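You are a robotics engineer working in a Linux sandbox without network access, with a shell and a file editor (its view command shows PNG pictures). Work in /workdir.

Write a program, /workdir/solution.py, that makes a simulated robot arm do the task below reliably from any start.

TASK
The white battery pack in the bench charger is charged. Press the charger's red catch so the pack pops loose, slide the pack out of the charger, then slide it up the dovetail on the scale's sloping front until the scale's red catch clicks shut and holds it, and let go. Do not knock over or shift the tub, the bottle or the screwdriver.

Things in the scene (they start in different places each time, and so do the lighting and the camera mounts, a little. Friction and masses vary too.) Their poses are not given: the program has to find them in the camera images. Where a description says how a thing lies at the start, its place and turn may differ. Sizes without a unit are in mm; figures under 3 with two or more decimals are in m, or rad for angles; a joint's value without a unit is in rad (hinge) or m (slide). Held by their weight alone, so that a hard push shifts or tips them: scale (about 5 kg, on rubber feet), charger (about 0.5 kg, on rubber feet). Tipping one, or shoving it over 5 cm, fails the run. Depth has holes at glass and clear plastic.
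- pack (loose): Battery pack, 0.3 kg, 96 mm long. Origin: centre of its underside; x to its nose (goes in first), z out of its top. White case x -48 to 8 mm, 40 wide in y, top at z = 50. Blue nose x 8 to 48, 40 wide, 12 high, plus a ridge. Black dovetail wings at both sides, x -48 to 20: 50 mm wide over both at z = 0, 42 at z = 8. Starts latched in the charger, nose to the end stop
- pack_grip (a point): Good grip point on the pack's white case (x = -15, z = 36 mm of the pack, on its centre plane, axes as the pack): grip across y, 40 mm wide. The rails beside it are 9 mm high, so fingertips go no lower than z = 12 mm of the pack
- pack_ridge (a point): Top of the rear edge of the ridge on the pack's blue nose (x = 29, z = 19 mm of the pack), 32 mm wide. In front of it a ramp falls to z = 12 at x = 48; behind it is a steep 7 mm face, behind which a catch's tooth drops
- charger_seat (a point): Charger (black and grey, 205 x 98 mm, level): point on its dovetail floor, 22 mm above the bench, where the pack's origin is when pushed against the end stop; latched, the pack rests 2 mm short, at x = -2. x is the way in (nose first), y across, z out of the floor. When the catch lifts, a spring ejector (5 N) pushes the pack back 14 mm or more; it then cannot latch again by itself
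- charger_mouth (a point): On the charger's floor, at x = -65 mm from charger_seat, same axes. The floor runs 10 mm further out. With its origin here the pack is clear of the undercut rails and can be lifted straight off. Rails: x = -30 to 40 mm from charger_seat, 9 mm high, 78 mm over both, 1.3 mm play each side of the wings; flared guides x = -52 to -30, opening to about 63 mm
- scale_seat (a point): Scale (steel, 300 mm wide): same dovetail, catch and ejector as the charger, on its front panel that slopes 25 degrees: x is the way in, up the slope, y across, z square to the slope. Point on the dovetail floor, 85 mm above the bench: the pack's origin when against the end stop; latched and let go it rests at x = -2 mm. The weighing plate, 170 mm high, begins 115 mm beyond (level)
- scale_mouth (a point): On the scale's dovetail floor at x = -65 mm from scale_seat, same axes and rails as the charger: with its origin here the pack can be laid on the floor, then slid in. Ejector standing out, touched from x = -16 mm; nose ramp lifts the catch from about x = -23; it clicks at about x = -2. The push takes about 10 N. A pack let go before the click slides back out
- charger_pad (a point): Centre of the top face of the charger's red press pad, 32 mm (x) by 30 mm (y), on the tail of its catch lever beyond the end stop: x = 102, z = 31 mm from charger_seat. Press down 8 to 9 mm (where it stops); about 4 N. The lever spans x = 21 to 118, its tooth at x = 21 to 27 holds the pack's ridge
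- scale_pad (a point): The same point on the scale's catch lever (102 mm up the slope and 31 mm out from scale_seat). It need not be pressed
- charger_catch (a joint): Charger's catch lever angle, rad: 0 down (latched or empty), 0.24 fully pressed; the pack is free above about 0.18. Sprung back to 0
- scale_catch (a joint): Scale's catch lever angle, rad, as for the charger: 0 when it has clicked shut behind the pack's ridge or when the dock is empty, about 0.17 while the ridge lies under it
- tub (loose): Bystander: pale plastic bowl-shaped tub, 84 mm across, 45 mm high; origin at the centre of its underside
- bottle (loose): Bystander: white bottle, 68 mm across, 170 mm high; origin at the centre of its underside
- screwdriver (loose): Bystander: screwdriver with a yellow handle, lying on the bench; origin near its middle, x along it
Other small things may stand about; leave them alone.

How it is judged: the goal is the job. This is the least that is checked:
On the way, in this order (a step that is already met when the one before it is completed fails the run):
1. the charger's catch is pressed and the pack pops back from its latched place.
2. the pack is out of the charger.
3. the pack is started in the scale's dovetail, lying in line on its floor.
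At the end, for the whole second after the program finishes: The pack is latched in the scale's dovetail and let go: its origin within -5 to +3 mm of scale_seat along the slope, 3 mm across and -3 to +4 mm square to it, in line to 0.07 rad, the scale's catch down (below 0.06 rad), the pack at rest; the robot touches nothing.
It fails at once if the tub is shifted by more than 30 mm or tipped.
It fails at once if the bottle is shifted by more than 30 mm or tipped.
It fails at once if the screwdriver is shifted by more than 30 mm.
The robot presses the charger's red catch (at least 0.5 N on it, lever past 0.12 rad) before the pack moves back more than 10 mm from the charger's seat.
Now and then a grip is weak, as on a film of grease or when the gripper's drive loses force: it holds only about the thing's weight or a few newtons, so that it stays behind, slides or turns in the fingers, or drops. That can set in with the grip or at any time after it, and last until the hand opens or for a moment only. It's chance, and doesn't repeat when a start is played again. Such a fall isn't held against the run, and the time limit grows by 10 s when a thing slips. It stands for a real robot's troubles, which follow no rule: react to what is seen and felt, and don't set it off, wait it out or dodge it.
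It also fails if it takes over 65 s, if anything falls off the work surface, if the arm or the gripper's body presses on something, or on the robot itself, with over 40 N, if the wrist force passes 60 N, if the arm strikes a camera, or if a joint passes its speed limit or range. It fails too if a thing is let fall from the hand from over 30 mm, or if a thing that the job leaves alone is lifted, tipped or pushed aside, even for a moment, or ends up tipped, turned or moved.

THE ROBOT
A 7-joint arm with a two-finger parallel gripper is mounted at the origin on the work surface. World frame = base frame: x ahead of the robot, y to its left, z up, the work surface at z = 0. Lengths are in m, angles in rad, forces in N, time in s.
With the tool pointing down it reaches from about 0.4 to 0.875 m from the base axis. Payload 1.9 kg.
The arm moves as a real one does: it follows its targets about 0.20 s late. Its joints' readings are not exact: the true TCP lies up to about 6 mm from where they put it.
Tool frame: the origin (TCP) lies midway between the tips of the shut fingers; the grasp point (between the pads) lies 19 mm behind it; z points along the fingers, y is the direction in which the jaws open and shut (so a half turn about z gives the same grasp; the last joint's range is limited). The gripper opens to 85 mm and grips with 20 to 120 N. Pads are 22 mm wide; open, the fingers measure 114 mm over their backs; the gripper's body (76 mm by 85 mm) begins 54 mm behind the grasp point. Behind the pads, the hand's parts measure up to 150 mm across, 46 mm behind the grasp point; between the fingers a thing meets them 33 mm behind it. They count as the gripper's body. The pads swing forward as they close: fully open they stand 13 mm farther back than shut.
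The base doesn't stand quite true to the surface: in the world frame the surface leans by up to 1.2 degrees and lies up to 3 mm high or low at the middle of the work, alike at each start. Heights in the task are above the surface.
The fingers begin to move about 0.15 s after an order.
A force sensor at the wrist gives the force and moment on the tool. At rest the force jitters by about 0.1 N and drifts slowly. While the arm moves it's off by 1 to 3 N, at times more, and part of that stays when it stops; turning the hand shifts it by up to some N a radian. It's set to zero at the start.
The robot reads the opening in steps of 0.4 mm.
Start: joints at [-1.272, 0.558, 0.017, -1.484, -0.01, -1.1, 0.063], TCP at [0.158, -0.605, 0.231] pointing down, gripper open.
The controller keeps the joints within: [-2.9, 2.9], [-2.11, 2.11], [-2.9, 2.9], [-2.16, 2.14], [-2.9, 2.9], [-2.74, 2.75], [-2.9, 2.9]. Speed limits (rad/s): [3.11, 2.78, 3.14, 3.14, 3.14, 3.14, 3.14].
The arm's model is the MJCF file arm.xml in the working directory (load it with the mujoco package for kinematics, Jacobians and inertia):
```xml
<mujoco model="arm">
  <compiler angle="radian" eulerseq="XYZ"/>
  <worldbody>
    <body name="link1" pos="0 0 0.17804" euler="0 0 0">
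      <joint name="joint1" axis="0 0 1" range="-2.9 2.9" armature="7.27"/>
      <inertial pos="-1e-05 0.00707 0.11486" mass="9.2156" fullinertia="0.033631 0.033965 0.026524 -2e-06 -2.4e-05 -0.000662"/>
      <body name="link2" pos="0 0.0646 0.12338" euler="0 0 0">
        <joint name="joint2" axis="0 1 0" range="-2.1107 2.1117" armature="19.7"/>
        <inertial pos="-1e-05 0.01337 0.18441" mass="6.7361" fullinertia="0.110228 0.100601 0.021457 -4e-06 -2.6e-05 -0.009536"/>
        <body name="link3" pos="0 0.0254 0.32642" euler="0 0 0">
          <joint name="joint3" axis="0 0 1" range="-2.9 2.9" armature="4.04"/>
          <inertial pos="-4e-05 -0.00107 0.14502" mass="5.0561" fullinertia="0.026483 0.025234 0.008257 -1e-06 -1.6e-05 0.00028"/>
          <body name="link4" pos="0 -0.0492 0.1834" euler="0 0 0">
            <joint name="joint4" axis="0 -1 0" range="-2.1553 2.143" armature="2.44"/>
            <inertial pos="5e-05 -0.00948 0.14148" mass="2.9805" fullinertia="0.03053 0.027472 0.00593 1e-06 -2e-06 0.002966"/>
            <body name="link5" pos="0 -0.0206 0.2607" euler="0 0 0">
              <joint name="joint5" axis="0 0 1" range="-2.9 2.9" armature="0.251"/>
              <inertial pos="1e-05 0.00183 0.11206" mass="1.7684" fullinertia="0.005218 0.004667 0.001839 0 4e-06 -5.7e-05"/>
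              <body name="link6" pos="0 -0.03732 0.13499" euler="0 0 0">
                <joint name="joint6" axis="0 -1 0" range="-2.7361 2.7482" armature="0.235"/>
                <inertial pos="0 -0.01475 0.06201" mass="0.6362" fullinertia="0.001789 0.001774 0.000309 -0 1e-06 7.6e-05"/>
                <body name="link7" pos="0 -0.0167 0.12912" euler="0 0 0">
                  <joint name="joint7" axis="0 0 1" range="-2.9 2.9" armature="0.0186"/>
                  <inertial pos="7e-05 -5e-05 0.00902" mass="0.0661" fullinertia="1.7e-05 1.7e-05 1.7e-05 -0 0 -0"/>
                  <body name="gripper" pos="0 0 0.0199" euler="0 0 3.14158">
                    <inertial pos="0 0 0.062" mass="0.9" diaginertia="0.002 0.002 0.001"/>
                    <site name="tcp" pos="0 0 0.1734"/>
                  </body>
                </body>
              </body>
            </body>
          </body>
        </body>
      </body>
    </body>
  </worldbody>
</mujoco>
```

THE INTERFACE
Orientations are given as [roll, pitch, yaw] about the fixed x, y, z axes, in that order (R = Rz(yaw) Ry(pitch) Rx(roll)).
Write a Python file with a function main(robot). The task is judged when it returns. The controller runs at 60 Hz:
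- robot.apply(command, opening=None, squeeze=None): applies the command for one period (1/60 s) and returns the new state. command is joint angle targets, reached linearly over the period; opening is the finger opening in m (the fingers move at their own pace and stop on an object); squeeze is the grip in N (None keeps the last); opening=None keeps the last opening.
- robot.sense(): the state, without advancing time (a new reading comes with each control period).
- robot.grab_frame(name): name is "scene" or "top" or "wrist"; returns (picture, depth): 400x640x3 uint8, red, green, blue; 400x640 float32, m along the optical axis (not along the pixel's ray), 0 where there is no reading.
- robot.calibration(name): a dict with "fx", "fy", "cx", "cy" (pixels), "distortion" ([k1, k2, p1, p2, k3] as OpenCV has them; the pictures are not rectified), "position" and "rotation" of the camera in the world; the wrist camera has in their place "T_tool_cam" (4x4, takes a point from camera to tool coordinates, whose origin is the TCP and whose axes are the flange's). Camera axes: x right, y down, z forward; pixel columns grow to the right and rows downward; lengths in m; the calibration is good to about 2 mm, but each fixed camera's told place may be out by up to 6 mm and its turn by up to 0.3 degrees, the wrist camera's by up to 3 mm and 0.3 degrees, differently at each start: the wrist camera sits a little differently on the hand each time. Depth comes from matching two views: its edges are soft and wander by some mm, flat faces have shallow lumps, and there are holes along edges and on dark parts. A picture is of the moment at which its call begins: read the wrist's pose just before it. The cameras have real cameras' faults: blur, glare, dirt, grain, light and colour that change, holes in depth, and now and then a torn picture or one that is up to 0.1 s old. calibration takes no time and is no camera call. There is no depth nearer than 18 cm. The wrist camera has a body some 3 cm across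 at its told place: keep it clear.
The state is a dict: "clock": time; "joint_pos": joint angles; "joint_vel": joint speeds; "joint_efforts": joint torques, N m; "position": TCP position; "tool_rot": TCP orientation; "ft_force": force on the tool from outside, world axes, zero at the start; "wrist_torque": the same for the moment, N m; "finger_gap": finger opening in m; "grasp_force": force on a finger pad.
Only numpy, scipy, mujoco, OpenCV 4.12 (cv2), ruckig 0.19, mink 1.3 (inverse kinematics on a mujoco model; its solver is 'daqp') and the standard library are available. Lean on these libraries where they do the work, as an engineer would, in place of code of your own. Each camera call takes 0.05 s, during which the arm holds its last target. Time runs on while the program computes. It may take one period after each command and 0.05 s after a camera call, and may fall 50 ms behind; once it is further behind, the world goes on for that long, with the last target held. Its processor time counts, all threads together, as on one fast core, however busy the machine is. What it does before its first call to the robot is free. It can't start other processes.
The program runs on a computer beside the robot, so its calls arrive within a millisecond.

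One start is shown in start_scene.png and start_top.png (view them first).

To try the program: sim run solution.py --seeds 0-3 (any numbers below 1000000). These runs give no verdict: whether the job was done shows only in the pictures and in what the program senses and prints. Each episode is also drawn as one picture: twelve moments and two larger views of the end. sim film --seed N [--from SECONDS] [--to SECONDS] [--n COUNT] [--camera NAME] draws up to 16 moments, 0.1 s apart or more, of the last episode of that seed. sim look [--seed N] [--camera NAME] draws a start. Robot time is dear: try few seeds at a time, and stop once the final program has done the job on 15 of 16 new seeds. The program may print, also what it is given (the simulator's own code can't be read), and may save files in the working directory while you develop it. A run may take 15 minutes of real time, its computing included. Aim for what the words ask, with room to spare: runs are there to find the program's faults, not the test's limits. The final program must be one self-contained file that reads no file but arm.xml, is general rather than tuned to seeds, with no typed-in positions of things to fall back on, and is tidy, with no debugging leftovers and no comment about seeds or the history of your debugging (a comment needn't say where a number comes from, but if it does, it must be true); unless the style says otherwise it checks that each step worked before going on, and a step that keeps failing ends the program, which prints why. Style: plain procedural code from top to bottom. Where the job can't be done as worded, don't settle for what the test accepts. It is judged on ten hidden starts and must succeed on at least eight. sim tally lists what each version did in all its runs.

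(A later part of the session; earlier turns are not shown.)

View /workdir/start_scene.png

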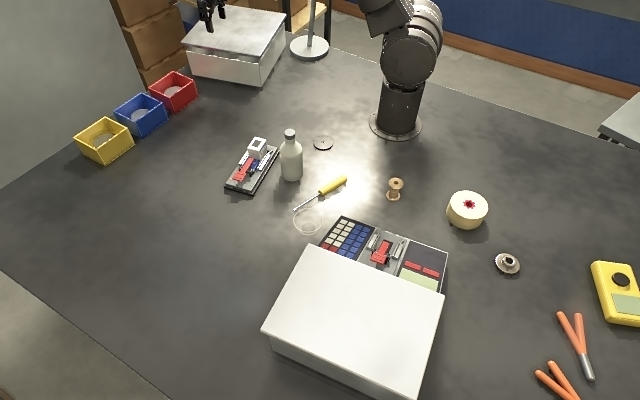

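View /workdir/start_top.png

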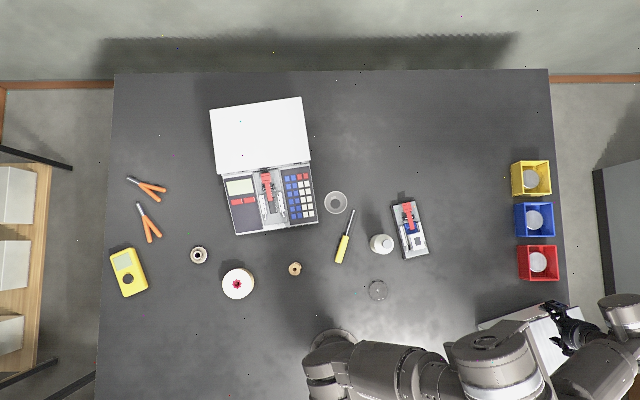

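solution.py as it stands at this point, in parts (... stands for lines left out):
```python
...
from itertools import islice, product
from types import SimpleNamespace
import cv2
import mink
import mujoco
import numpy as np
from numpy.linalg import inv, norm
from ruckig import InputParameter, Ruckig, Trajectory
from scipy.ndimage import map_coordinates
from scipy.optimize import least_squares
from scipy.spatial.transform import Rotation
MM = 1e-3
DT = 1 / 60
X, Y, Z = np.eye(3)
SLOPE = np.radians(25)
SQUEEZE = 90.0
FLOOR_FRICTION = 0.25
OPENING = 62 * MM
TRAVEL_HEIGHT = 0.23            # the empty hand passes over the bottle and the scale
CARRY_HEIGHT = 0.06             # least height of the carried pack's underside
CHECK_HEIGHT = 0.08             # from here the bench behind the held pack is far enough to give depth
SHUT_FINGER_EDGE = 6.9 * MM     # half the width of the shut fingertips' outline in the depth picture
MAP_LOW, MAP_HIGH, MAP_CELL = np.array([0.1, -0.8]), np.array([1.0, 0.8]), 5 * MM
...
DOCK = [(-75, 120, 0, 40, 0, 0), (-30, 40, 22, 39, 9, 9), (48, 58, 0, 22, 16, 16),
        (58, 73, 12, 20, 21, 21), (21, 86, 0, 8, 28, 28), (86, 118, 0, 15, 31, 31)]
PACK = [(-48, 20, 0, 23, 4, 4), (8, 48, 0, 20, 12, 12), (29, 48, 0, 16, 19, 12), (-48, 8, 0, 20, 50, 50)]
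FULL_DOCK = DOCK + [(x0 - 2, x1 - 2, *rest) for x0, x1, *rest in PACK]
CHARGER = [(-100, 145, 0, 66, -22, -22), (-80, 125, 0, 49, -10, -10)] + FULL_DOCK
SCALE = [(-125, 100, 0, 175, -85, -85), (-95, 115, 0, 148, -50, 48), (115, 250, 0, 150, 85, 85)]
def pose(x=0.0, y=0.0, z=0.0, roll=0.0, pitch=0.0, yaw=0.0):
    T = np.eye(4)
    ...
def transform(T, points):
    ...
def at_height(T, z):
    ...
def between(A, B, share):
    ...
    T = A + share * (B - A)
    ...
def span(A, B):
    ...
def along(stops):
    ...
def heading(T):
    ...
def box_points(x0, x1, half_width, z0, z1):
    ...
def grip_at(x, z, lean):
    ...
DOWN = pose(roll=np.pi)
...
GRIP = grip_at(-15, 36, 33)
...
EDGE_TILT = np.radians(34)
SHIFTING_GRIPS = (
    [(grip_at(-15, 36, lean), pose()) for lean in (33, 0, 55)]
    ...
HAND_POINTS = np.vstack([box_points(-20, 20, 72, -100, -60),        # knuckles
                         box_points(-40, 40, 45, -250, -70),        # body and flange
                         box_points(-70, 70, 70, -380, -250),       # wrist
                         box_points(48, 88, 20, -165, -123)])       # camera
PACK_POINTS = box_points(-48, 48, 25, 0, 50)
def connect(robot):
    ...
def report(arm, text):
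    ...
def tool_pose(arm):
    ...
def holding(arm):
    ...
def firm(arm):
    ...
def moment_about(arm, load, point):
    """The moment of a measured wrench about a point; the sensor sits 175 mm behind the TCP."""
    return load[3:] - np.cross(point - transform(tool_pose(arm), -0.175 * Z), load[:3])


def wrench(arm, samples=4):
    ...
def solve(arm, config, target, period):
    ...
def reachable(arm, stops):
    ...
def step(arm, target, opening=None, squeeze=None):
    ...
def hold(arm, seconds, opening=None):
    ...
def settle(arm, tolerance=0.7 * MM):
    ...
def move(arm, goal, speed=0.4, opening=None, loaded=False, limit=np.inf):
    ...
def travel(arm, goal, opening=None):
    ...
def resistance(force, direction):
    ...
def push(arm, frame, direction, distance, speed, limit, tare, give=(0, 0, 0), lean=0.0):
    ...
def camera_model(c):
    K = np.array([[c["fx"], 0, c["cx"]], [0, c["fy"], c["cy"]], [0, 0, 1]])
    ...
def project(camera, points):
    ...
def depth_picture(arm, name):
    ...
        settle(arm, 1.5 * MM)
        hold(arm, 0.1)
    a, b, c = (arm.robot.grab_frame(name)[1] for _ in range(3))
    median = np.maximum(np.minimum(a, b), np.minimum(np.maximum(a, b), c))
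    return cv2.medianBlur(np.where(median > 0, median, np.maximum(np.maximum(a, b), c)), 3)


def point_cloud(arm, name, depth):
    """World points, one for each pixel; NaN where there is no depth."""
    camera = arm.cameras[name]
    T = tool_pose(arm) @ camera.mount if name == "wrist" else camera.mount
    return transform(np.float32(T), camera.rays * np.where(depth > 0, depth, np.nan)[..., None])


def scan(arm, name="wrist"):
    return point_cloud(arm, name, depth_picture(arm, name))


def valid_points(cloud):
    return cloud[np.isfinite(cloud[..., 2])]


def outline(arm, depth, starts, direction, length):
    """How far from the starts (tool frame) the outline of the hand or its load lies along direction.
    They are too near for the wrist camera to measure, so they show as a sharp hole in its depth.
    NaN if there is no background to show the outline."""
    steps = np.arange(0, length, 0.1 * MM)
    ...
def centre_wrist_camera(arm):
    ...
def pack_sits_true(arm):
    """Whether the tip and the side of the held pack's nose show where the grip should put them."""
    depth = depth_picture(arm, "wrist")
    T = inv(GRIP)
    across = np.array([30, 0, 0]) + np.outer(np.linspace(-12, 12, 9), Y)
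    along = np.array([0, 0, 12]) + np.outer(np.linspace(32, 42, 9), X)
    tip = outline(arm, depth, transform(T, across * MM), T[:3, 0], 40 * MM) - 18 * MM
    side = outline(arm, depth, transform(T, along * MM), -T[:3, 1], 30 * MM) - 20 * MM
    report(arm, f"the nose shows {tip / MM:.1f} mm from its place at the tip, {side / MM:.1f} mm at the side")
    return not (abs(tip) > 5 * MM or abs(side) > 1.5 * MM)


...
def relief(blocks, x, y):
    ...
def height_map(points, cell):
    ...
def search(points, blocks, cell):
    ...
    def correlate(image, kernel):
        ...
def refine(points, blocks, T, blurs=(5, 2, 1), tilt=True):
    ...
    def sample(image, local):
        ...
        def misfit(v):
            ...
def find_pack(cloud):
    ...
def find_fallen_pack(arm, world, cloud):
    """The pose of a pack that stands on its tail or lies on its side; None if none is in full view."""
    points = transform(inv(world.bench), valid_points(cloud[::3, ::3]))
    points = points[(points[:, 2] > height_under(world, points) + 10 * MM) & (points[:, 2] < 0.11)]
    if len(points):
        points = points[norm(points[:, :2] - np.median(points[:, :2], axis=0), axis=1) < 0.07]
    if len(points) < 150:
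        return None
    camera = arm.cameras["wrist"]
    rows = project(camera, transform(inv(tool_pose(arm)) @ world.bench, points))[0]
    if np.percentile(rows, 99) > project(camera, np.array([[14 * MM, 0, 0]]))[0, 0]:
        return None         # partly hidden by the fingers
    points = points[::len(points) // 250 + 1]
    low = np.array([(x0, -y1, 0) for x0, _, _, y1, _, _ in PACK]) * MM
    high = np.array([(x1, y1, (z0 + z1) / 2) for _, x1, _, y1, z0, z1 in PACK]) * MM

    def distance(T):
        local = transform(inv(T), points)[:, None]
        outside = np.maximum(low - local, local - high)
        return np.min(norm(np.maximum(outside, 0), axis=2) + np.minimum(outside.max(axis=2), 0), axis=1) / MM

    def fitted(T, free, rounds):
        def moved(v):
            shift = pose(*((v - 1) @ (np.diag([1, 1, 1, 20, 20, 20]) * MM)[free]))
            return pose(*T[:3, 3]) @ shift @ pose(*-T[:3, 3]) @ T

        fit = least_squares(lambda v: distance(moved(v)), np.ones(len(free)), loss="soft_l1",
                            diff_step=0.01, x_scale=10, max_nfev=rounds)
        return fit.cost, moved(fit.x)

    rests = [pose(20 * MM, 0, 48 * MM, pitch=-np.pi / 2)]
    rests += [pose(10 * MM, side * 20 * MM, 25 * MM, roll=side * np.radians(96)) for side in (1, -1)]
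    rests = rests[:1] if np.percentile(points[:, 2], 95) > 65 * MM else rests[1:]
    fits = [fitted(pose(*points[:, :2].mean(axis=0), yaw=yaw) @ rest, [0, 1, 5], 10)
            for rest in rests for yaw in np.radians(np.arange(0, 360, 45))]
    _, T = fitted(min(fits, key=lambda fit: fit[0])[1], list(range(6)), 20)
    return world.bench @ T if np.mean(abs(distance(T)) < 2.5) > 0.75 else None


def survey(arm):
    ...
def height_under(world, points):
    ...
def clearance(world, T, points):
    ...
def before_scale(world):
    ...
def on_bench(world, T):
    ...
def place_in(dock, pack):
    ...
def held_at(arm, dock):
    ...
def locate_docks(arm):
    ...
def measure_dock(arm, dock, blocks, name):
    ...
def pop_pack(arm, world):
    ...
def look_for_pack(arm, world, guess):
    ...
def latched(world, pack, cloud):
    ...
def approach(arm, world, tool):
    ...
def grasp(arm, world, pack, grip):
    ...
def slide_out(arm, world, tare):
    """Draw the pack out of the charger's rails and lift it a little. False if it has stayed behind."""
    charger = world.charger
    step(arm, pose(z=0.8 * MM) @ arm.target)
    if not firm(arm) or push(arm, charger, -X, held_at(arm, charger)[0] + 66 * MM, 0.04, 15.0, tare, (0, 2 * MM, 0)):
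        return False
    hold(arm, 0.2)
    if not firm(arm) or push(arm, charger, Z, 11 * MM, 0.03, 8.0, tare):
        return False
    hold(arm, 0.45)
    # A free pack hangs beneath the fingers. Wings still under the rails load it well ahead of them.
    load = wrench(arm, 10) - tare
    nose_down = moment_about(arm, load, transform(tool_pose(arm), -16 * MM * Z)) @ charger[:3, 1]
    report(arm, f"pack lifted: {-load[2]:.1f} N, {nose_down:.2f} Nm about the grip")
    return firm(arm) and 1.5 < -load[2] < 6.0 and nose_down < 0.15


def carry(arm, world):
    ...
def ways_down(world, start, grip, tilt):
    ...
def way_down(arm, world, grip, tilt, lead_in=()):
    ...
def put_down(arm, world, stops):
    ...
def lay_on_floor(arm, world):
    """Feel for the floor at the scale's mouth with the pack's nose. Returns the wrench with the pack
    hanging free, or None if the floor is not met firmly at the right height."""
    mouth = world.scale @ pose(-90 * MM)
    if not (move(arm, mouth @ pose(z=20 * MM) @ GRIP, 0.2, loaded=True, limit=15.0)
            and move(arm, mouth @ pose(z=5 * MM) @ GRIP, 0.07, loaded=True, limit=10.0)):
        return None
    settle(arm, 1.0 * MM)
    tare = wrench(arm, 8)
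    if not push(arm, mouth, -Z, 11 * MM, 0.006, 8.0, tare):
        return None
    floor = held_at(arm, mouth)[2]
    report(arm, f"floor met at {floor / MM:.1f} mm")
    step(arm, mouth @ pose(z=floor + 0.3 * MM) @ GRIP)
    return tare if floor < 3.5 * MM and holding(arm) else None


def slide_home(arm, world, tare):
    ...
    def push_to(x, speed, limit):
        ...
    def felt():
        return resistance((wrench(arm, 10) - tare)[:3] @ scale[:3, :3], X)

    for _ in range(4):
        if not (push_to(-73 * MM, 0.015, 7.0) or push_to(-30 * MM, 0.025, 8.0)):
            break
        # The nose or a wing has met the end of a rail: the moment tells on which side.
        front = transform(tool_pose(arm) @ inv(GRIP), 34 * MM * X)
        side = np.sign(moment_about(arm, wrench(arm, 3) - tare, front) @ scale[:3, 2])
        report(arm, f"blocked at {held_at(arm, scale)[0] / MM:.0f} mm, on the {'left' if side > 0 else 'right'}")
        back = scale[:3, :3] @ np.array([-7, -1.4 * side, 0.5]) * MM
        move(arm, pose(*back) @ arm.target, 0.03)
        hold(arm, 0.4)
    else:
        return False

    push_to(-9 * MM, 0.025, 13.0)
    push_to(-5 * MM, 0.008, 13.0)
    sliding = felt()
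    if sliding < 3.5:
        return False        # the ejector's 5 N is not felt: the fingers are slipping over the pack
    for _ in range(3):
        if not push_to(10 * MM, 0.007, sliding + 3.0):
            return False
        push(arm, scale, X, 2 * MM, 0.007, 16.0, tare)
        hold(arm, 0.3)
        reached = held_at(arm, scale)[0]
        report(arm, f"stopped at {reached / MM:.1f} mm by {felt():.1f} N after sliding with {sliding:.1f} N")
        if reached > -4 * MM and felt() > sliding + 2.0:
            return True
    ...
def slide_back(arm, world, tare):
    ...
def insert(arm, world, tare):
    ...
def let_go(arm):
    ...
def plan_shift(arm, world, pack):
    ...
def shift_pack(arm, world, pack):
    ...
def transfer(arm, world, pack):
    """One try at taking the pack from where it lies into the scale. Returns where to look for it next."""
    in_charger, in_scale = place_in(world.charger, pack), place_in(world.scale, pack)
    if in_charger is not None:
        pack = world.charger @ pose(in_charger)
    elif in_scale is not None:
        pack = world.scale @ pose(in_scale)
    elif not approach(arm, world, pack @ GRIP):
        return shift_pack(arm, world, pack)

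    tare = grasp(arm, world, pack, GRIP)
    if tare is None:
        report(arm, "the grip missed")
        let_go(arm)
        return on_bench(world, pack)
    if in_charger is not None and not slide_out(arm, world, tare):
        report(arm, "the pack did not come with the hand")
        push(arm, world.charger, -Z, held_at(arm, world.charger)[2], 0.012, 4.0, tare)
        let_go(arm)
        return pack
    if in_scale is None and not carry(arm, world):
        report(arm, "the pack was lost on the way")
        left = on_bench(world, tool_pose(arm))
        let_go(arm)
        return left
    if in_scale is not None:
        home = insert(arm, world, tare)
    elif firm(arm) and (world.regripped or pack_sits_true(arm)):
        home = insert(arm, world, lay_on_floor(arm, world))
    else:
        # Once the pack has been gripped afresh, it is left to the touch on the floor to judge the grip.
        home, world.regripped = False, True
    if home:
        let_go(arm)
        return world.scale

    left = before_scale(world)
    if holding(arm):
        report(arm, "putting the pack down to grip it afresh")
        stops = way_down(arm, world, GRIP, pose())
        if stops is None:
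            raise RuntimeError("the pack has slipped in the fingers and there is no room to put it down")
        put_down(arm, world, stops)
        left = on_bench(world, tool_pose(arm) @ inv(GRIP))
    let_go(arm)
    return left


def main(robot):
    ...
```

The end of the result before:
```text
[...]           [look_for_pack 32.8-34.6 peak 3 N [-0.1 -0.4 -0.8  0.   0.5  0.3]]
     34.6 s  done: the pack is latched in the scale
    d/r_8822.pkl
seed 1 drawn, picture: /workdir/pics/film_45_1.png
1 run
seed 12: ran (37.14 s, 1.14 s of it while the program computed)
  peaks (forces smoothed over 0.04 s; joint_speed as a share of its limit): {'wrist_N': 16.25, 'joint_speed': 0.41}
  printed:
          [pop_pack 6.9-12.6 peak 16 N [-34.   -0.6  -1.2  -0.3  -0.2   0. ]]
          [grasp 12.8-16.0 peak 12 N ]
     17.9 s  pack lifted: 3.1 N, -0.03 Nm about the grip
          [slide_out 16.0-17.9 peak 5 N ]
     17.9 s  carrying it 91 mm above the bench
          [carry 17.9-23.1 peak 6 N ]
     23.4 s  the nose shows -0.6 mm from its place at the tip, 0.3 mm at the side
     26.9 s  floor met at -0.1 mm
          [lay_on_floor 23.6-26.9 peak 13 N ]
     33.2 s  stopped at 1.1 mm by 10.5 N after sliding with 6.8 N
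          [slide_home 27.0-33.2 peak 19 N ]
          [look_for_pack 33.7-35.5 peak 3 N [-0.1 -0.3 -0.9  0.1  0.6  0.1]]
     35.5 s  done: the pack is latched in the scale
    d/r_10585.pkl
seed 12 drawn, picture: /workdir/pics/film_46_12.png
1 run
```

```bash
cd /workdir; python - <<'E'
s=open('solution.py').read()
def rep(a,b):
    global s
    assert s.count(a)==1,a
    s=s.replace(a,b)
def between(a,b,new):
    global s
    i=s.index(a);j=s.index(b,i);s=s[:i]+new+s[j:]
rep('''    report(arm, f"the nose shows {tip / MM:.1f} mm from its place at the tip, {side / MM:.1f} mm at the side")\n''','')
rep('''    report(arm, f"pack lifted: {-load[2]:.1f} N, {nose_down:.2f} Nm about the grip")\n''','')
rep('''        reached = held_at(arm, scale)[0]
        report(arm, f"stopped at {reached / MM:.1f} mm by {felt():.1f} N after sliding with {sliding:.1f} N")
        if reached > -4 * MM and felt() > sliding + 2.0:
            return True''','''        if held_at(arm, scale)[0] > -4 * MM and felt() > sliding + 2.0:
            report(arm, "pack pushed against the end stop")
            return True''')
rep('''    report(arm, f"floor met at {floor / MM:.1f} mm")\n''','''    report(arm, f"the scale's floor met {floor / MM:+.1f} mm from where it was seen")\n''')
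rep('''        home, world.regripped = False, True
''','''        report(arm, "the grip is weak or the pack has moved in it")
        home, world.regripped = False, True
''')
rep("the sensor sits 175 mm behind the TCP.","the sensor's own is about the flange.")
rep("-0.175 * Z","-0.173 * Z")
between("def point_cloud(","def valid_points(",'''def scan(arm, name="wrist"):
    """World points, one for each pixel; NaN where there is no depth."""
    camera, depth = arm.cameras[name], depth_picture(arm, name)
    T = tool_pose(arm) @ camera.mount if name == "wrist" else camera.mount
    return transform(np.float32(T), camera.rays * np.where(depth > 0, depth, np.nan)[..., None])


''')
rep('''    if np.percentile(rows, 99) > project(camera, np.array([[14 * MM, 0, 0]]))[0, 0]:
        return None         # partly hidden by the fingers''','''    if rows.min() < 4 or np.percentile(rows, 99) > project(camera, np.array([[14 * MM, 0, 0]]))[0, 0]:
        return None         # cut off by the picture's edge or by the fingers''')
open('solution.py','w').write(s)
E
cat solution.py; awk 'length>120' solution.py
```

```text
"""Move the battery pack from the bench charger into the dovetail on the scale.

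The top camera finds both docks roughly and the wrist camera's depth measures them closely.
Contacts are felt with the wrist force sensor. A pack that slips is put down (or found where
it fell) and gripped afresh. Poses are 4x4 matrices in the world frame.
"""
from itertools import islice, product
from types import SimpleNamespace

import cv2
import mink
import mujoco
import numpy as np
from numpy.linalg import inv, norm
from ruckig import InputParameter, Ruckig, Trajectory
from scipy.ndimage import map_coordinates
from scipy.optimize import least_squares
from scipy.spatial.transform import Rotation

MM = 1e-3
DT = 1 / 60
X, Y, Z = np.eye(3)
SLOPE = np.radians(25)
SQUEEZE = 90.0
FLOOR_FRICTION = 0.25
OPENING = 62 * MM
TRAVEL_HEIGHT = 0.23            # the empty hand passes over the bottle and the scale
CARRY_HEIGHT = 0.06             # least height of the carried pack's underside
CHECK_HEIGHT = 0.08             # from here the bench behind the held pack is far enough to give depth
SHUT_FINGER_EDGE = 6.9 * MM     # half the width of the shut fingertips' outline in the depth picture
MAP_LOW, MAP_HIGH, MAP_CELL = np.array([0.1, -0.8]), np.array([1.0, 0.8]), 5 * MM

# Shapes seen from above, as blocks mirrored in y: (x0, x1, |y|0, |y|1, z at x0, z at x1) in mm.
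DOCK = [(-75, 120, 0, 40, 0, 0), (-30, 40, 22, 39, 9, 9), (48, 58, 0, 22, 16, 16),
        (58, 73, 12, 20, 21, 21), (21, 86, 0, 8, 28, 28), (86, 118, 0, 15, 31, 31)]
PACK = [(-48, 20, 0, 23, 4, 4), (8, 48, 0, 20, 12, 12), (29, 48, 0, 16, 19, 12), (-48, 8, 0, 20, 50, 50)]
FULL_DOCK = DOCK + [(x0 - 2, x1 - 2, *rest) for x0, x1, *rest in PACK]
CHARGER = [(-100, 145, 0, 66, -22, -22), (-80, 125, 0, 49, -10, -10)] + FULL_DOCK
SCALE = [(-125, 100, 0, 175, -85, -85), (-95, 115, 0, 148, -50, 48), (115, 250, 0, 150, 85, 85)]


# ---------------------------------------------------------------- geometry

def pose(x=0.0, y=0.0, z=0.0, roll=0.0, pitch=0.0, yaw=0.0):
    T = np.eye(4)
    T[:3, :3] = Rotation.from_euler("xyz", [roll, pitch, yaw]).as_matrix()
    T[:3, 3] = x, y, z
    return T


def transform(T, points):
    return points @ T[:3, :3].T + T[:3, 3]


def at_height(T, z):
    return pose(z=z - T[2, 3]) @ T


def between(A, B, share):
    """The pose that lies the given share of the way from A to B."""
    turn = Rotation.from_matrix(B[:3, :3] @ A[:3, :3].T).as_rotvec()
    T = A + share * (B - A)
    T[:3, :3] = Rotation.from_rotvec(share * turn).as_matrix() @ A[:3, :3]
    return T


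def span(A, B):
    """The length of the way from A to B, a radian of turn counting as 0.25 m."""
    return max(norm(B[:3, 3] - A[:3, 3]), 0.25 * Rotation.from_matrix(B[:3, :3] @ A[:3, :3].T).magnitude())


def along(stops):
    """Poses about 30 mm apart on the straight lines through the stops."""
    for A, B in zip(stops, stops[1:]):
        for share in np.linspace(0, 1, int(span(A, B) / 0.03) + 2):
            yield between(A, B, share)


def heading(T):
    return np.arctan2(T[1, 0], T[0, 0])


def box_points(x0, x1, half_width, z0, z1):
    """A grid of points, at most 30 mm apart, that fills a box given in mm."""
    ticks = [np.linspace(a, b, int((b - a) / 30) + 2) for a, b in ((x0, x1), (-half_width, half_width), (z0, z1))]
    return np.stack(np.meshgrid(*ticks), axis=-1).reshape(-1, 3) * MM


def grip_at(x, z, lean):
    """The tool in the pack's frame for a grip across it at (x, z) mm, leaning toward the nose (degrees)."""
    return pose(x * MM, 0, z * MM, pitch=np.radians(lean)) @ DOWN @ pose(z=16 * MM)


DOWN = pose(roll=np.pi)
# The working grip leans: square to the scale's slope, the wrist would be near its singularity
# and the elbow at its limit.
GRIP = grip_at(-15, 36, 33)
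# Grips for a fallen pack, each with the pose in which it is put down again. Held by its nose or
# its side it cannot be laid quite flat; it is stood on an edge from which it settles upright.
EDGE_TILT = np.radians(34)
SHIFTING_GRIPS = (
    [(grip_at(-15, 36, lean), pose()) for lean in (33, 0, 55)]
    + [(grip_at(42, 8, lean), pose(-48 * MM) @ pose(pitch=-EDGE_TILT) @ pose(48 * MM)) for lean in (90, 100, 110)]
    + [(pose(-20 * MM, 0, 25 * MM, roll=-side * np.pi / 2) @ grip_at(0, 18, lean),
        pose(y=-side * 25 * MM, roll=side * EDGE_TILT) @ pose(y=side * 25 * MM))
       for side in (1, -1) for lean in (0, 15, -15)])
HAND_POINTS = np.vstack([box_points(-20, 20, 72, -100, -60),        # knuckles
                         box_points(-40, 40, 45, -250, -70),        # body and flange
                         box_points(-70, 70, 70, -380, -250),       # wrist
                         box_points(48, 88, 20, -165, -123)])       # camera
PACK_POINTS = box_points(-48, 48, 25, 0, 50)


# ---------------------------------------------------------------- arm

def connect(robot):
    model = mujoco.MjModel.from_xml_path("arm.xml")
    model.jnt_range[:] *= 0.99
    arm = SimpleNamespace(robot=robot, config=mink.Configuration(model))
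    arm.reach = mink.FrameTask("tcp", "site", position_cost=1.0, orientation_cost=0.3)
    arm.elbow = mink.PostureTask(model, cost=np.array([0, 0, 1e-2, 0, 0, 0, 0]))
    arm.elbow.set_target(np.zeros(7))
    arm.limits = [mink.ConfigurationLimit(model),
                  mink.VelocityLimit(model, {f"joint{i}": 2.0 for i in range(1, 8)})]
    arm.state = robot.sense()
    arm.config.update(np.array(arm.state["joint_pos"]))
    arm.target = tool_pose(arm)
    arm.wrenches = [np.zeros(6)]
    arm.cameras = {name: camera_model(robot.calibration(name)) for name in ("top", "wrist")}
    return arm


def report(arm, text):
    print(f"{arm.state['clock']:5.1f} s  {text}")


def tool_pose(arm):
    return pose(*arm.state["position"], *arm.state["tool_rot"])


def holding(arm):
    return 34 * MM < arm.state["finger_gap"] < 54 * MM


def firm(arm):
    return holding(arm) and arm.state["grasp_force"] > SQUEEZE / 2


def moment_about(arm, load, point):
    """The moment of a measured wrench about a point; the sensor's own is about the flange."""
    return load[3:] - np.cross(point - transform(tool_pose(arm), -0.173 * Z), load[:3])


def wrench(arm, samples=4):
    return np.mean(arm.wrenches[-samples:], axis=0)


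def solve(arm, config, target, period):
    arm.reach.set_target(mink.SE3.from_matrix(target))
    velocity = mink.solve_ik(config, [arm.reach, arm.elbow], period, "daqp", 1e-6, limits=arm.limits)
    config.integrate_inplace(velocity, period)


def reachable(arm, stops):
    """Whether the arm can go from where it is through the stops, clear of its wrist singularity."""
    config = mink.Configuration(arm.config.model, arm.config.q)
    for target in along([arm.target] + stops):
        for _ in range(2):
            solve(arm, config, target, 0.1)
        if norm(arm.reach.compute_error(config)) > 0.004 or abs(config.q[5]) < 0.25:
            return False
    return True


def step(arm, target, opening=None, squeeze=None):
    arm.target = target
    solve(arm, arm.config, target, DT)
    arm.state = arm.robot.apply(arm.config.q, opening, squeeze)
    arm.wrenches = arm.wrenches[-11:] + [np.r_[arm.state["ft_force"], arm.state["wrist_torque"]]]


def hold(arm, seconds, opening=None):
    for _ in range(round(seconds / DT)):
        step(arm, arm.target, opening)


def settle(arm, tolerance=0.7 * MM):
    for _ in range(60):
        step(arm, arm.target)
        if norm(arm.state["position"] - arm.target[:3, 3]) < tolerance and norm(arm.state["joint_vel"]) < 0.025:
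            return


def move(arm, goal, speed=0.4, opening=None, loaded=False, limit=np.inf):
    """Move in a straight line. False if the load is lost or the force changes by more than limit."""
    start, tare = arm.target, wrench(arm, 12)
    length = max(span(start, goal), 1e-6)
    request, profile = InputParameter(1), Trajectory(1)
    request.target_position = [length]
    request.max_velocity, request.max_acceleration, request.max_jerk = [speed], [3 * speed], [24 * speed]
    Ruckig(1).calculate(request, profile)
    for t in np.arange(DT, profile.duration + DT, DT):
        step(arm, between(start, goal, profile.at_time(min(t, profile.duration))[0][0] / length), opening)
        if norm((wrench(arm) - tare)[:3]) > limit:
            step(arm, tool_pose(arm))
            return False
        if loaded and not holding(arm):
            return False
    return True


def travel(arm, goal, opening=None):
    """Take the empty hand to goal by way of the travel height."""
    if arm.target[2, 3] < TRAVEL_HEIGHT - 5 * MM:
        move(arm, at_height(arm.target, TRAVEL_HEIGHT))
    move(arm, at_height(goal, TRAVEL_HEIGHT), 0.5, opening)
    move(arm, goal)


def resistance(force, direction):
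    """The force against a direction; along the floor (x), less the friction that leaning on it causes."""
    return -force @ direction - FLOOR_FRICTION * max(force[2], 0) * abs(direction[0])


def push(arm, frame, direction, distance, speed, limit, tare, give=(0, 0, 0), lean=0.0):
    """Creep along a direction of frame until the force against it passes limit (True) or the distance
    is covered or the load lost (False). The path may shift by up to give along the frame's axes, to
    yield to side forces and to lean on the floor with the force lean."""
    axes, start, give = frame[:3, :3], arm.target, np.array(give)
    shift, loaded = np.zeros(3), holding(arm)
    for travelled in np.arange(speed * DT, distance + speed * DT, speed * DT):
        force = (wrench(arm, 3) - tare)[:3] @ axes
        if resistance(force, direction) > limit:
            lead = (arm.target[:3, 3] - arm.state["position"]) @ axes @ direction
            step(arm, pose(*(-lead * axes @ direction)) @ arm.target)
            return True
        if loaded and not holding(arm):
            break
        side, up = force[1] - np.clip(force[1], -3, 3), np.clip(force[2] - lean, -8, 8)
        shift = np.clip(shift + MM * DT * (0.25 * side * Y + 0.1 * up * Z), -give, give)
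        step(arm, pose(*(axes @ (travelled * direction + shift))) @ start)
    return False


# ---------------------------------------------------------------- cameras

def camera_model(c):
    K = np.array([[c["fx"], 0, c["cx"]], [0, c["fy"], c["cy"]], [0, 0, 1]])
    distortion = np.array(c["distortion"], float)
    v, u = np.mgrid[:400, :640].astype(np.float32)
    rays = cv2.undistortPoints(np.dstack([u, v]).reshape(-1, 1, 2), K, distortion).reshape(400, 640, 2)
    mount = np.array(c["T_tool_cam"]) if "T_tool_cam" in c else pose(*c["position"], *c["rotation"])
    return SimpleNamespace(K=K, distortion=distortion, rays=np.dstack([rays, np.ones_like(u)]), mount=mount)


def project(camera, points):
    """Rows and columns at which a camera sees points given in the frame that carries it."""
    local = transform(inv(camera.mount), points)
    return cv2.projectPoints(local, np.zeros(3), np.zeros(3), camera.K, camera.distortion)[0][:, 0, ::-1].T


def depth_picture(arm, name):
    """Three depth pictures, taken with the arm at rest, merged into one with fewer holes."""
    if name == "wrist":
        settle(arm, 1.5 * MM)
        hold(arm, 0.1)
    a, b, c = (arm.robot.grab_frame(name)[1] for _ in range(3))
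    median = np.maximum(np.minimum(a, b), np.minimum(np.maximum(a, b), c))
    return cv2.medianBlur(np.where(median > 0, median, np.maximum(np.maximum(a, b), c)), 3)


def scan(arm, name="wrist"):
    """World points, one for each pixel; NaN where there is no depth."""
    camera, depth = arm.cameras[name], depth_picture(arm, name)
    T = tool_pose(arm) @ camera.mount if name == "wrist" else camera.mount
    return transform(np.float32(T), camera.rays * np.where(depth > 0, depth, np.nan)[..., None])


def valid_points(cloud):
    return cloud[np.isfinite(cloud[..., 2])]


def outline(arm, depth, starts, direction, length):
    """How far from the starts (tool frame) the outline of the hand or its load lies along direction.
    They are too near for the wrist camera to measure, so they show as a sharp hole in its depth.
    NaN if there is no background to show the outline."""
    steps = np.arange(0, length, 0.1 * MM)
    pixels = project(arm.cameras["wrist"], (starts[:, None] + steps[:, None] * direction).reshape(-1, 3))
    seen = map_coordinates(np.float32(depth > 0), pixels, order=1).reshape(len(starts), -1) > 0.5
    # Holes in the background can only widen the outline, so the narrower readings are trusted.
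    reached = steps[seen.argmax(axis=1)][seen.any(axis=1)]
    return np.percentile(reached, 25) if len(reached) > len(starts) / 2 else np.nan


def centre_wrist_camera(arm):
    """Correct the wrist camera's sideways place from the outline of the shut fingertips."""
    for _ in range(3):
        depth = depth_picture(arm, "wrist")
        front = outline(arm, depth, np.outer(np.linspace(-3, 3, 7) * MM, Y), X, 20 * MM)
        # 5 mm behind the tips' front edge the fingers' wider parts come into view.
        starts = np.outer(front - np.linspace(1.2, 3.6, 7) * MM, X)
        offset = outline(arm, depth, starts, Y, 16 * MM) - SHUT_FINGER_EDGE
        if abs(offset) < 4.5 * MM:
            arm.cameras["wrist"].mount = pose(y=-offset) @ arm.cameras["wrist"].mount
            return
    raise RuntimeError("the wrist camera cannot make out the fingertips")


def pack_sits_true(arm):
    """Whether the tip and the side of the held pack's nose show where the grip should put them."""
    depth = depth_picture(arm, "wrist")
    T = inv(GRIP)
    across = np.array([30, 0, 0]) + np.outer(np.linspace(-12, 12, 9), Y)
    along = np.array([0, 0, 12]) + np.outer(np.linspace(32, 42, 9), X)
    tip = outline(arm, depth, transform(T, across * MM), T[:3, 0], 40 * MM) - 18 * MM
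    side = outline(arm, depth, transform(T, along * MM), -T[:3, 1], 30 * MM) - 20 * MM
    return not (abs(tip) > 5 * MM or abs(side) > 1.5 * MM)


# ---------------------------------------------------------------- finding things

def relief(blocks, x, y):
    """Height of a shape over (x, y); NaN outside it."""
    z = np.full(np.shape(x), np.nan)
    for x0, x1, y0, y1, z0, z1 in np.array(blocks) * MM:
        inside = (x >= x0) & (x < x1) & (abs(y) >= y0) & (abs(y) < y1)
        z[inside] = np.fmax(z[inside], z0 + (z1 - z0) * (x[inside] - x0) / (x1 - x0))
    return z


def height_map(points, cell):
    """Mean height in each cell of the work area, and whether the cell was seen."""
    shape = np.ceil((MAP_HIGH - MAP_LOW) / cell).astype(int)
    ij = np.floor((points[:, :2] - MAP_LOW) / cell).astype(int)
    inside = ((ij >= 0) & (ij < shape)).all(axis=1)
    index = np.ravel_multi_index(ij[inside].T, shape)
    count = np.bincount(index, minlength=shape.prod()).reshape(shape)
    total = np.bincount(index, points[inside, 2], shape.prod()).reshape(shape)
    return np.float32(total / np.maximum(count, 1)), count > 0


def search(points, blocks, cell):
    """The place and heading at which a shape best matches the points, and the rms height error."""
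< truncated lines 344-567 >
...ist camera cannot make out the {name}'s dovetail")


def pop_pack(arm, world):
    """Press the charger's catch to its stop with the shut fingers; returns the loosened pack's pose."""
    charger = world.charger
    pad = charger @ pose(102 * MM, 0, 31 * MM) @ DOWN
    for limit in (8.0, 12.0, 16.0):
        move(arm, pad @ pose(z=-0.05), opening=0.0)
        move(arm, pad @ pose(z=-7 * MM), 0.2)
        settle(arm, 1.5 * MM)
        push(arm, charger, -Z, 23 * MM, 0.01, limit, wrench(arm))
        hold(arm, 0.3)
        move(arm, pad @ pose(z=-0.06), 0.3)
        move(arm, charger @ pose(-0.04) @ GRIP @ pose(-0.025, 0, -0.11), opening=OPENING)
        pack = find_pack(scan(arm))
        if pack is None:
            pack, _ = look_for_pack(arm, world, charger @ pose(-0.06))
        x = place_in(charger, pack)
        if x is None or x < -10 * MM:
            report(arm, "pack popped loose")
            return pack
    raise RuntimeError("the pack stays latched although the charger's catch was pressed")


def look_for_pack(arm, world, guess):
    """Look at the guessed place from the travel height, then around it. Returns the pack's pose and the scan."""
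    around = [on_bench(world, guess) @ pose(x, y) for x, y in ((-0.08, 0), (0.1, 0), (0, 0.16), (0, -0.16))]
    around += [before_scale(world), world.scale]
    for place in [guess] + sorted(around, key=lambda T: norm(T[:3, 3] - guess[:3, 3])):
        view = place @ pose(0, 0, 0.03, pitch=SLOPE) @ DOWN @ pose(-0.04)
        travel(arm, view @ pose(z=(TRAVEL_HEIGHT - view[2, 3]) / view[2, 2]), OPENING)
        cloud = scan(arm)
        pack = find_pack(cloud)
        if pack is None:
            pack = find_fallen_pack(arm, world, cloud)
        if pack is not None:
            return pack, cloud
    raise RuntimeError("the pack cannot be found, or lies upside down")


def latched(world, pack, cloud):
    """Whether the scan shows the pack at the scale's seat with the catch down behind its ridge."""
    if norm(pack[:3, 3] - world.scale[:3, 3]) > 20 * MM:
        return False
    points = valid_points(cloud)
    scale, match = refine(points, FULL_DOCK, world.scale)       # the push may have shifted it a little
    if match > 0.75:
        world.scale = scale
    x, local = place_in(world.scale, pack), transform(inv(world.scale), points)
    tooth = local[(abs(local[:, 0] - 30 * MM) < 5 * MM) & (abs(local[:, 1]) < 5 * MM), 2]
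    return x is not None and x > -6 * MM and (len(tooth) < 20 or np.median(tooth) < 31 * MM)


def approach(arm, world, tool):
    """The stops by which the hand comes down to a grip on a loose pack; None if it cannot."""
    stops = [at_height(tool, TRAVEL_HEIGHT), tool]
    pointing_down = tool[2, 2] < -np.cos(np.radians(50))
    return stops if pointing_down and clearance(world, tool, HAND_POINTS) > 0 and reachable(arm, stops) else None


def grasp(arm, world, pack, grip):
    """Close the fingers on the pack. Returns the wrench of the empty hand, or None on a miss."""
    # The last few mm run the way the pack will go, upward and out of the charger: joints that
    # have to reverse stick for a moment, which would drive the gripped pack into its floor.
    run_up = 8 * MM if place_in(world.charger, pack) is not None else 0
    entry = pose(z=-2 * MM) @ pack @ pose(run_up) @ grip
    if arm.target[2, 3] > TRAVEL_HEIGHT - 5 * MM:
        travel(arm, pose(z=0.05) @ entry)
    else:
        move(arm, pose(z=0.05) @ entry)
    if not move(arm, entry, 0.12, limit=12.0):
        return None
    hold(arm, 0.15)
    move(arm, pack @ grip, 0.05)
    settle(arm, 1.0 * MM)
    tare = wrench(arm, 8)
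    # The pads swing forward as they bite, so the squeeze is built up gently.
    for squeeze in np.r_[np.full(22, 20.0), np.linspace(20.0, SQUEEZE, 18)]:
        step(arm, arm.target, 0.0, squeeze)
    hold(arm, 0.1)
    return tare if holding(arm) else None


def slide_out(arm, world, tare):
    """Draw the pack out of the charger's rails and lift it a little. False if it has stayed behind."""
    charger = world.charger
    step(arm, pose(z=0.8 * MM) @ arm.target)
    if not firm(arm) or push(arm, charger, -X, held_at(arm, charger)[0] + 66 * MM, 0.04, 15.0, tare, (0, 2 * MM, 0)):
        return False
    hold(arm, 0.2)
    if not firm(arm) or push(arm, charger, Z, 11 * MM, 0.03, 8.0, tare):
        return False
    hold(arm, 0.45)
    # A free pack hangs beneath the fingers. Wings still under the rails load it well ahead of them.
    load = wrench(arm, 10) - tare
    nose_down = moment_about(arm, load, transform(tool_pose(arm), -16 * MM * Z)) @ charger[:3, 1]
    return firm(arm) and 1.5 < -load[2] < 6.0 and nose_down < 0.15


def carry(arm, world):
    """Carry the pack to the front of the scale, low and round tall things. False if it is lost."""
    start, goal = on_bench(world, arm.target @ inv(GRIP)), before_scale(world)
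    body = np.vstack([PACK_POINTS, transform(GRIP, HAND_POINTS)])
    options = []
    for detour in np.arange(0, 0.13, 0.03):
        x = start[0, 3] - detour
        route = [start, pose(-detour) @ start, pose(min(0, x - goal[0, 3])) @ goal, goal] if detour else [start, goal]
        height = max(CARRY_HEIGHT, 25 * MM - min(clearance(world, T, body) for T in along(route)))
        if detour == 0 or min(norm(T[:2, 3]) for T in route) > 0.34:
            options.append((height + 0.4 * detour, height, route))
    _, height, route = min(options, key=lambda option: option[0])
    report(arm, f"carrying it {height / MM:.0f} mm above the bench")
    stops = [pose(z=height) @ T @ GRIP for T in route]
    if arm.target[2, 3] < stops[0][2, 3] - 15 * MM:
        stops.insert(0, at_height(arm.target, stops[0][2, 3]))
    stops.append(pose(z=max(CHECK_HEIGHT, 25 * MM - clearance(world, goal, body))) @ goal @ GRIP)
    return all(move(arm, stop, 0.25, loaded=True) for stop in stops)


def ways_down(world, start, grip, tilt):
    """Ways of taking the pack from the tool pose start to a free patch of the bench where the working
    grip can take it, the handiest first: each the stops up to 25 mm above the bench."""
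    home = before_scale(world)
    spots = [home @ pose(x, y, yaw=yaw) for x in (0, -0.04, 0.05, 0.1) for y in np.arange(-0.3, 0.31, 0.05)
             for yaw in np.radians([0, 30, -30, 60, -60, 90, -90])]
    spots.sort(key=lambda T: norm(T[:3, 3] - home[:3, 3]) + 0.08 * abs(heading(inv(home) @ T)))
    body = np.vstack([transform(inv(grip), PACK_POINTS), HAND_POINTS])
    for spot in spots:
        end = spot @ tilt @ grip
        if (clearance(world, spot, PACK_POINTS) > -1 * MM and clearance(world, end, HAND_POINTS) > 8 * MM
                and clearance(world, spot @ GRIP, HAND_POINTS) > 5 * MM):
            end = pose(z=25 * MM) @ end
            lift = pose(z=max(0, 15 * MM - min(clearance(world, T, body) for T in along([start, end]))))
            if lift[2, 3] < 0.11:
                yield [lift @ start, lift @ end, end]


def way_down(arm, world, grip, tilt, lead_in=()):
    """The first way down that the arm can follow, after the tool poses lead_in; None if there is none."""
    start = lead_in[-1] if lead_in else arm.target
    for stops in islice(ways_down(world, start, grip, tilt), 12):
        if reachable(arm, [*lead_in, *stops, pose(z=-25 * MM) @ stops[-1], at_height(stops[-1], TRAVEL_HEIGHT)]):
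            return stops
    return None


def put_down(arm, world, stops):
    """Follow a way down and lower the pack until it meets the bench."""
    raised, across, above = stops
    if (move(arm, raised, 0.2, loaded=True) and move(arm, across, 0.3, loaded=True)
            and move(arm, above, 0.15, loaded=True, limit=15.0)):
        settle(arm, 2 * MM)
        push(arm, world.bench, -Z, 33 * MM, 0.012, 4.0, wrench(arm))


def lay_on_floor(arm, world):
    """Feel for the floor at the scale's mouth with the pack's nose. Returns the wrench with the pack
    hanging free, or None if the floor is not met firmly at the right height."""
    mouth = world.scale @ pose(-90 * MM)
    if not (move(arm, mouth @ pose(z=20 * MM) @ GRIP, 0.2, loaded=True, limit=15.0)
            and move(arm, mouth @ pose(z=5 * MM) @ GRIP, 0.07, loaded=True, limit=10.0)):
        return None
    settle(arm, 1.0 * MM)
    tare = wrench(arm, 8)
    if not push(arm, mouth, -Z, 11 * MM, 0.006, 8.0, tare):
        return None
    floor = held_at(arm, mouth)[2]
    report(arm, f"the scale's floor met {floor / MM:+.1f} mm from where it was seen")
    step(arm, mouth @ pose(z=floor + 0.3 * MM) @ GRIP)
    return tare if floor < 3.5 * MM and holding(arm) else None


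def slide_home(arm, world, tare):
    """Push the pack up the dovetail. True if it meets the end stop, which lies past the click.
    The force limits are low because some 15 N can shove the scale."""
    scale = world.scale

    def push_to(x, speed, limit):
        aim = (inv(scale) @ arm.target @ inv(GRIP))[0, 3]
        return holding(arm) and push(arm, scale, X, x - aim, speed, limit, tare, (0, 1.5 * MM, 1.0 * MM), lean=4.0)

    def felt():
        return resistance((wrench(arm, 10) - tare)[:3] @ scale[:3, :3], X)

    for _ in range(4):
        if not (push_to(-73 * MM, 0.015, 7.0) or push_to(-30 * MM, 0.025, 8.0)):
            break
        # The nose or a wing has met the end of a rail: the moment tells on which side.
        front = transform(tool_pose(arm) @ inv(GRIP), 34 * MM * X)
        side = np.sign(moment_about(arm, wrench(arm, 3) - tare, front) @ scale[:3, 2])
        report(arm, f"blocked at {held_at(arm, scale)[0] / MM:.0f} mm, on the {'left' if side > 0 else 'right'}")
        back = scale[:3, :3] @ np.array([-7, -1.4 * side, 0.5]) * MM
        move(arm, pose(*back) @ arm.target, 0.03)
        hold(arm, 0.4)
    else:
        return False

    push_to(-9 * MM, 0.025, 13.0)
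    push_to(-5 * MM, 0.008, 13.0)
    sliding = felt()
    if sliding < 3.5:
        return False        # the ejector's 5 N is not felt: the fingers are slipping over the pack
    for _ in range(3):
        if not push_to(10 * MM, 0.007, sliding + 3.0):
            return False
        push(arm, scale, X, 2 * MM, 0.007, 16.0, tare)
        hold(arm, 0.3)
        if held_at(arm, scale)[0] > -4 * MM and felt() > sliding + 2.0:
            report(arm, "pack pushed against the end stop")
            return True
    return False


def slide_back(arm, world, tare):
    """Draw the pack back out of the scale's rails. False if it will not come."""
    distance = held_at(arm, world.scale)[0] + 80 * MM
    step(arm, pose(*(world.scale[:3, 2] * 2.3 * MM)) @ arm.target)
    return not push(arm, world.scale, -X, distance, 0.03, 11.0, tare, (0, 2.5 * MM, 1.5 * MM))


def insert(arm, world, tare):
    """Push the pack home from the scale's floor, or else take it off again. True if it stays there."""
    if tare is not None:
        if slide_home(arm, world, tare):
            return True
        report(arm, "the pack did not go home")
        if holding(arm) and not slide_back(arm, world, tare):
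            return True
    if holding(arm):
        move(arm, world.scale @ pose(-95 * MM, 0, 25 * MM) @ GRIP, 0.15, loaded=True)
    return False


def let_go(arm):
    hold(arm, 0.45, opening=OPENING)


def plan_shift(arm, world, pack):
    """A grip on the pack and a way down for it: the pose to grip it at, the grip, its tilt and the stops."""
    # A little roll, which the pack follows as the fingers close, helps at the edge of the arm's reach.
    for roll, (grip, tilt), turn in product(np.radians([0, 12, -12]), SHIFTING_GRIPS, (0, np.pi)):
        taken, grip = pack @ pose(z=25 * MM, roll=roll) @ pose(z=-25 * MM), grip @ pose(yaw=turn)
        stops = approach(arm, world, taken @ grip)
        stops = stops and way_down(arm, world, grip, tilt, stops)
        if stops:
            return taken, grip, tilt, stops
    raise RuntimeError("the pack lies where the hand cannot get at it")


def shift_pack(arm, world, pack):
    """Put a pack that the working grip cannot take upright on a free patch. Returns where to look for it."""
    report(arm, "righting the pack on a free patch of the bench")
    pack, grip, tilt, stops = plan_shift(arm, world, pack)
    if grasp(arm, world, pack, grip) is not None:
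        put_down(arm, world, stops)
    left = on_bench(world, tool_pose(arm) @ inv(grip) @ inv(tilt)) if holding(arm) else pose(*arm.target[:2, 3])
    let_go(arm)
    move(arm, arm.target @ pose(z=-0.05), 0.15)
    return left


def transfer(arm, world, pack):
    """One try at taking the pack from where it lies into the scale. Returns where to look for it next."""
    in_charger, in_scale = place_in(world.charger, pack), place_in(world.scale, pack)
    if in_charger is not None:
        pack = world.charger @ pose(in_charger)
    elif in_scale is not None:
        pack = world.scale @ pose(in_scale)
    elif not approach(arm, world, pack @ GRIP):
        return shift_pack(arm, world, pack)

    tare = grasp(arm, world, pack, GRIP)
    if tare is None:
        report(arm, "the grip missed")
        let_go(arm)
        return on_bench(world, pack)
    if in_charger is not None and not slide_out(arm, world, tare):
        report(arm, "the pack did not come with the hand")
        push(arm, world.charger, -Z, held_at(arm, world.charger)[2], 0.012, 4.0, tare)
        let_go(arm)
        return pack
    if in_scale is None and not carry(arm, world):
        report(arm, "the pack was lost on the way")
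        left = on_bench(world, tool_pose(arm))
        let_go(arm)
        return left
    if in_scale is not None:
        home = insert(arm, world, tare)
    elif firm(arm) and (world.regripped or pack_sits_true(arm)):
        home = insert(arm, world, lay_on_floor(arm, world))
    else:
        # Once the pack has been gripped afresh, it is left to the touch on the floor to judge the grip.
        report(arm, "the grip is weak or the pack has moved in it")
        home, world.regripped = False, True
    if home:
        let_go(arm)
        return world.scale

    left = before_scale(world)
    if holding(arm):
        report(arm, "putting the pack down to grip it afresh")
        stops = way_down(arm, world, GRIP, pose())
        if stops is None:
            raise RuntimeError("the pack has slipped in the fingers and there is no room to put it down")
        put_down(arm, world, stops)
        left = on_bench(world, tool_pose(arm) @ inv(GRIP))
    let_go(arm)
    return left


def main(robot):
    cv2.setNumThreads(1)
    arm = connect(robot)
    try:
        world = locate_docks(arm)
        pack = pop_pack(arm, world)
        for _ in range(6):
            pack, cloud = look_for_pack(arm, world, transfer(arm, world, pack))
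            if latched(world, pack, cloud):
                report(arm, "done: the pack is latched in the scale")
                return
        raise RuntimeError("the pack would not latch in the scale")
    except RuntimeError as reason:
        report(arm, f"stopped: {reason}")
```

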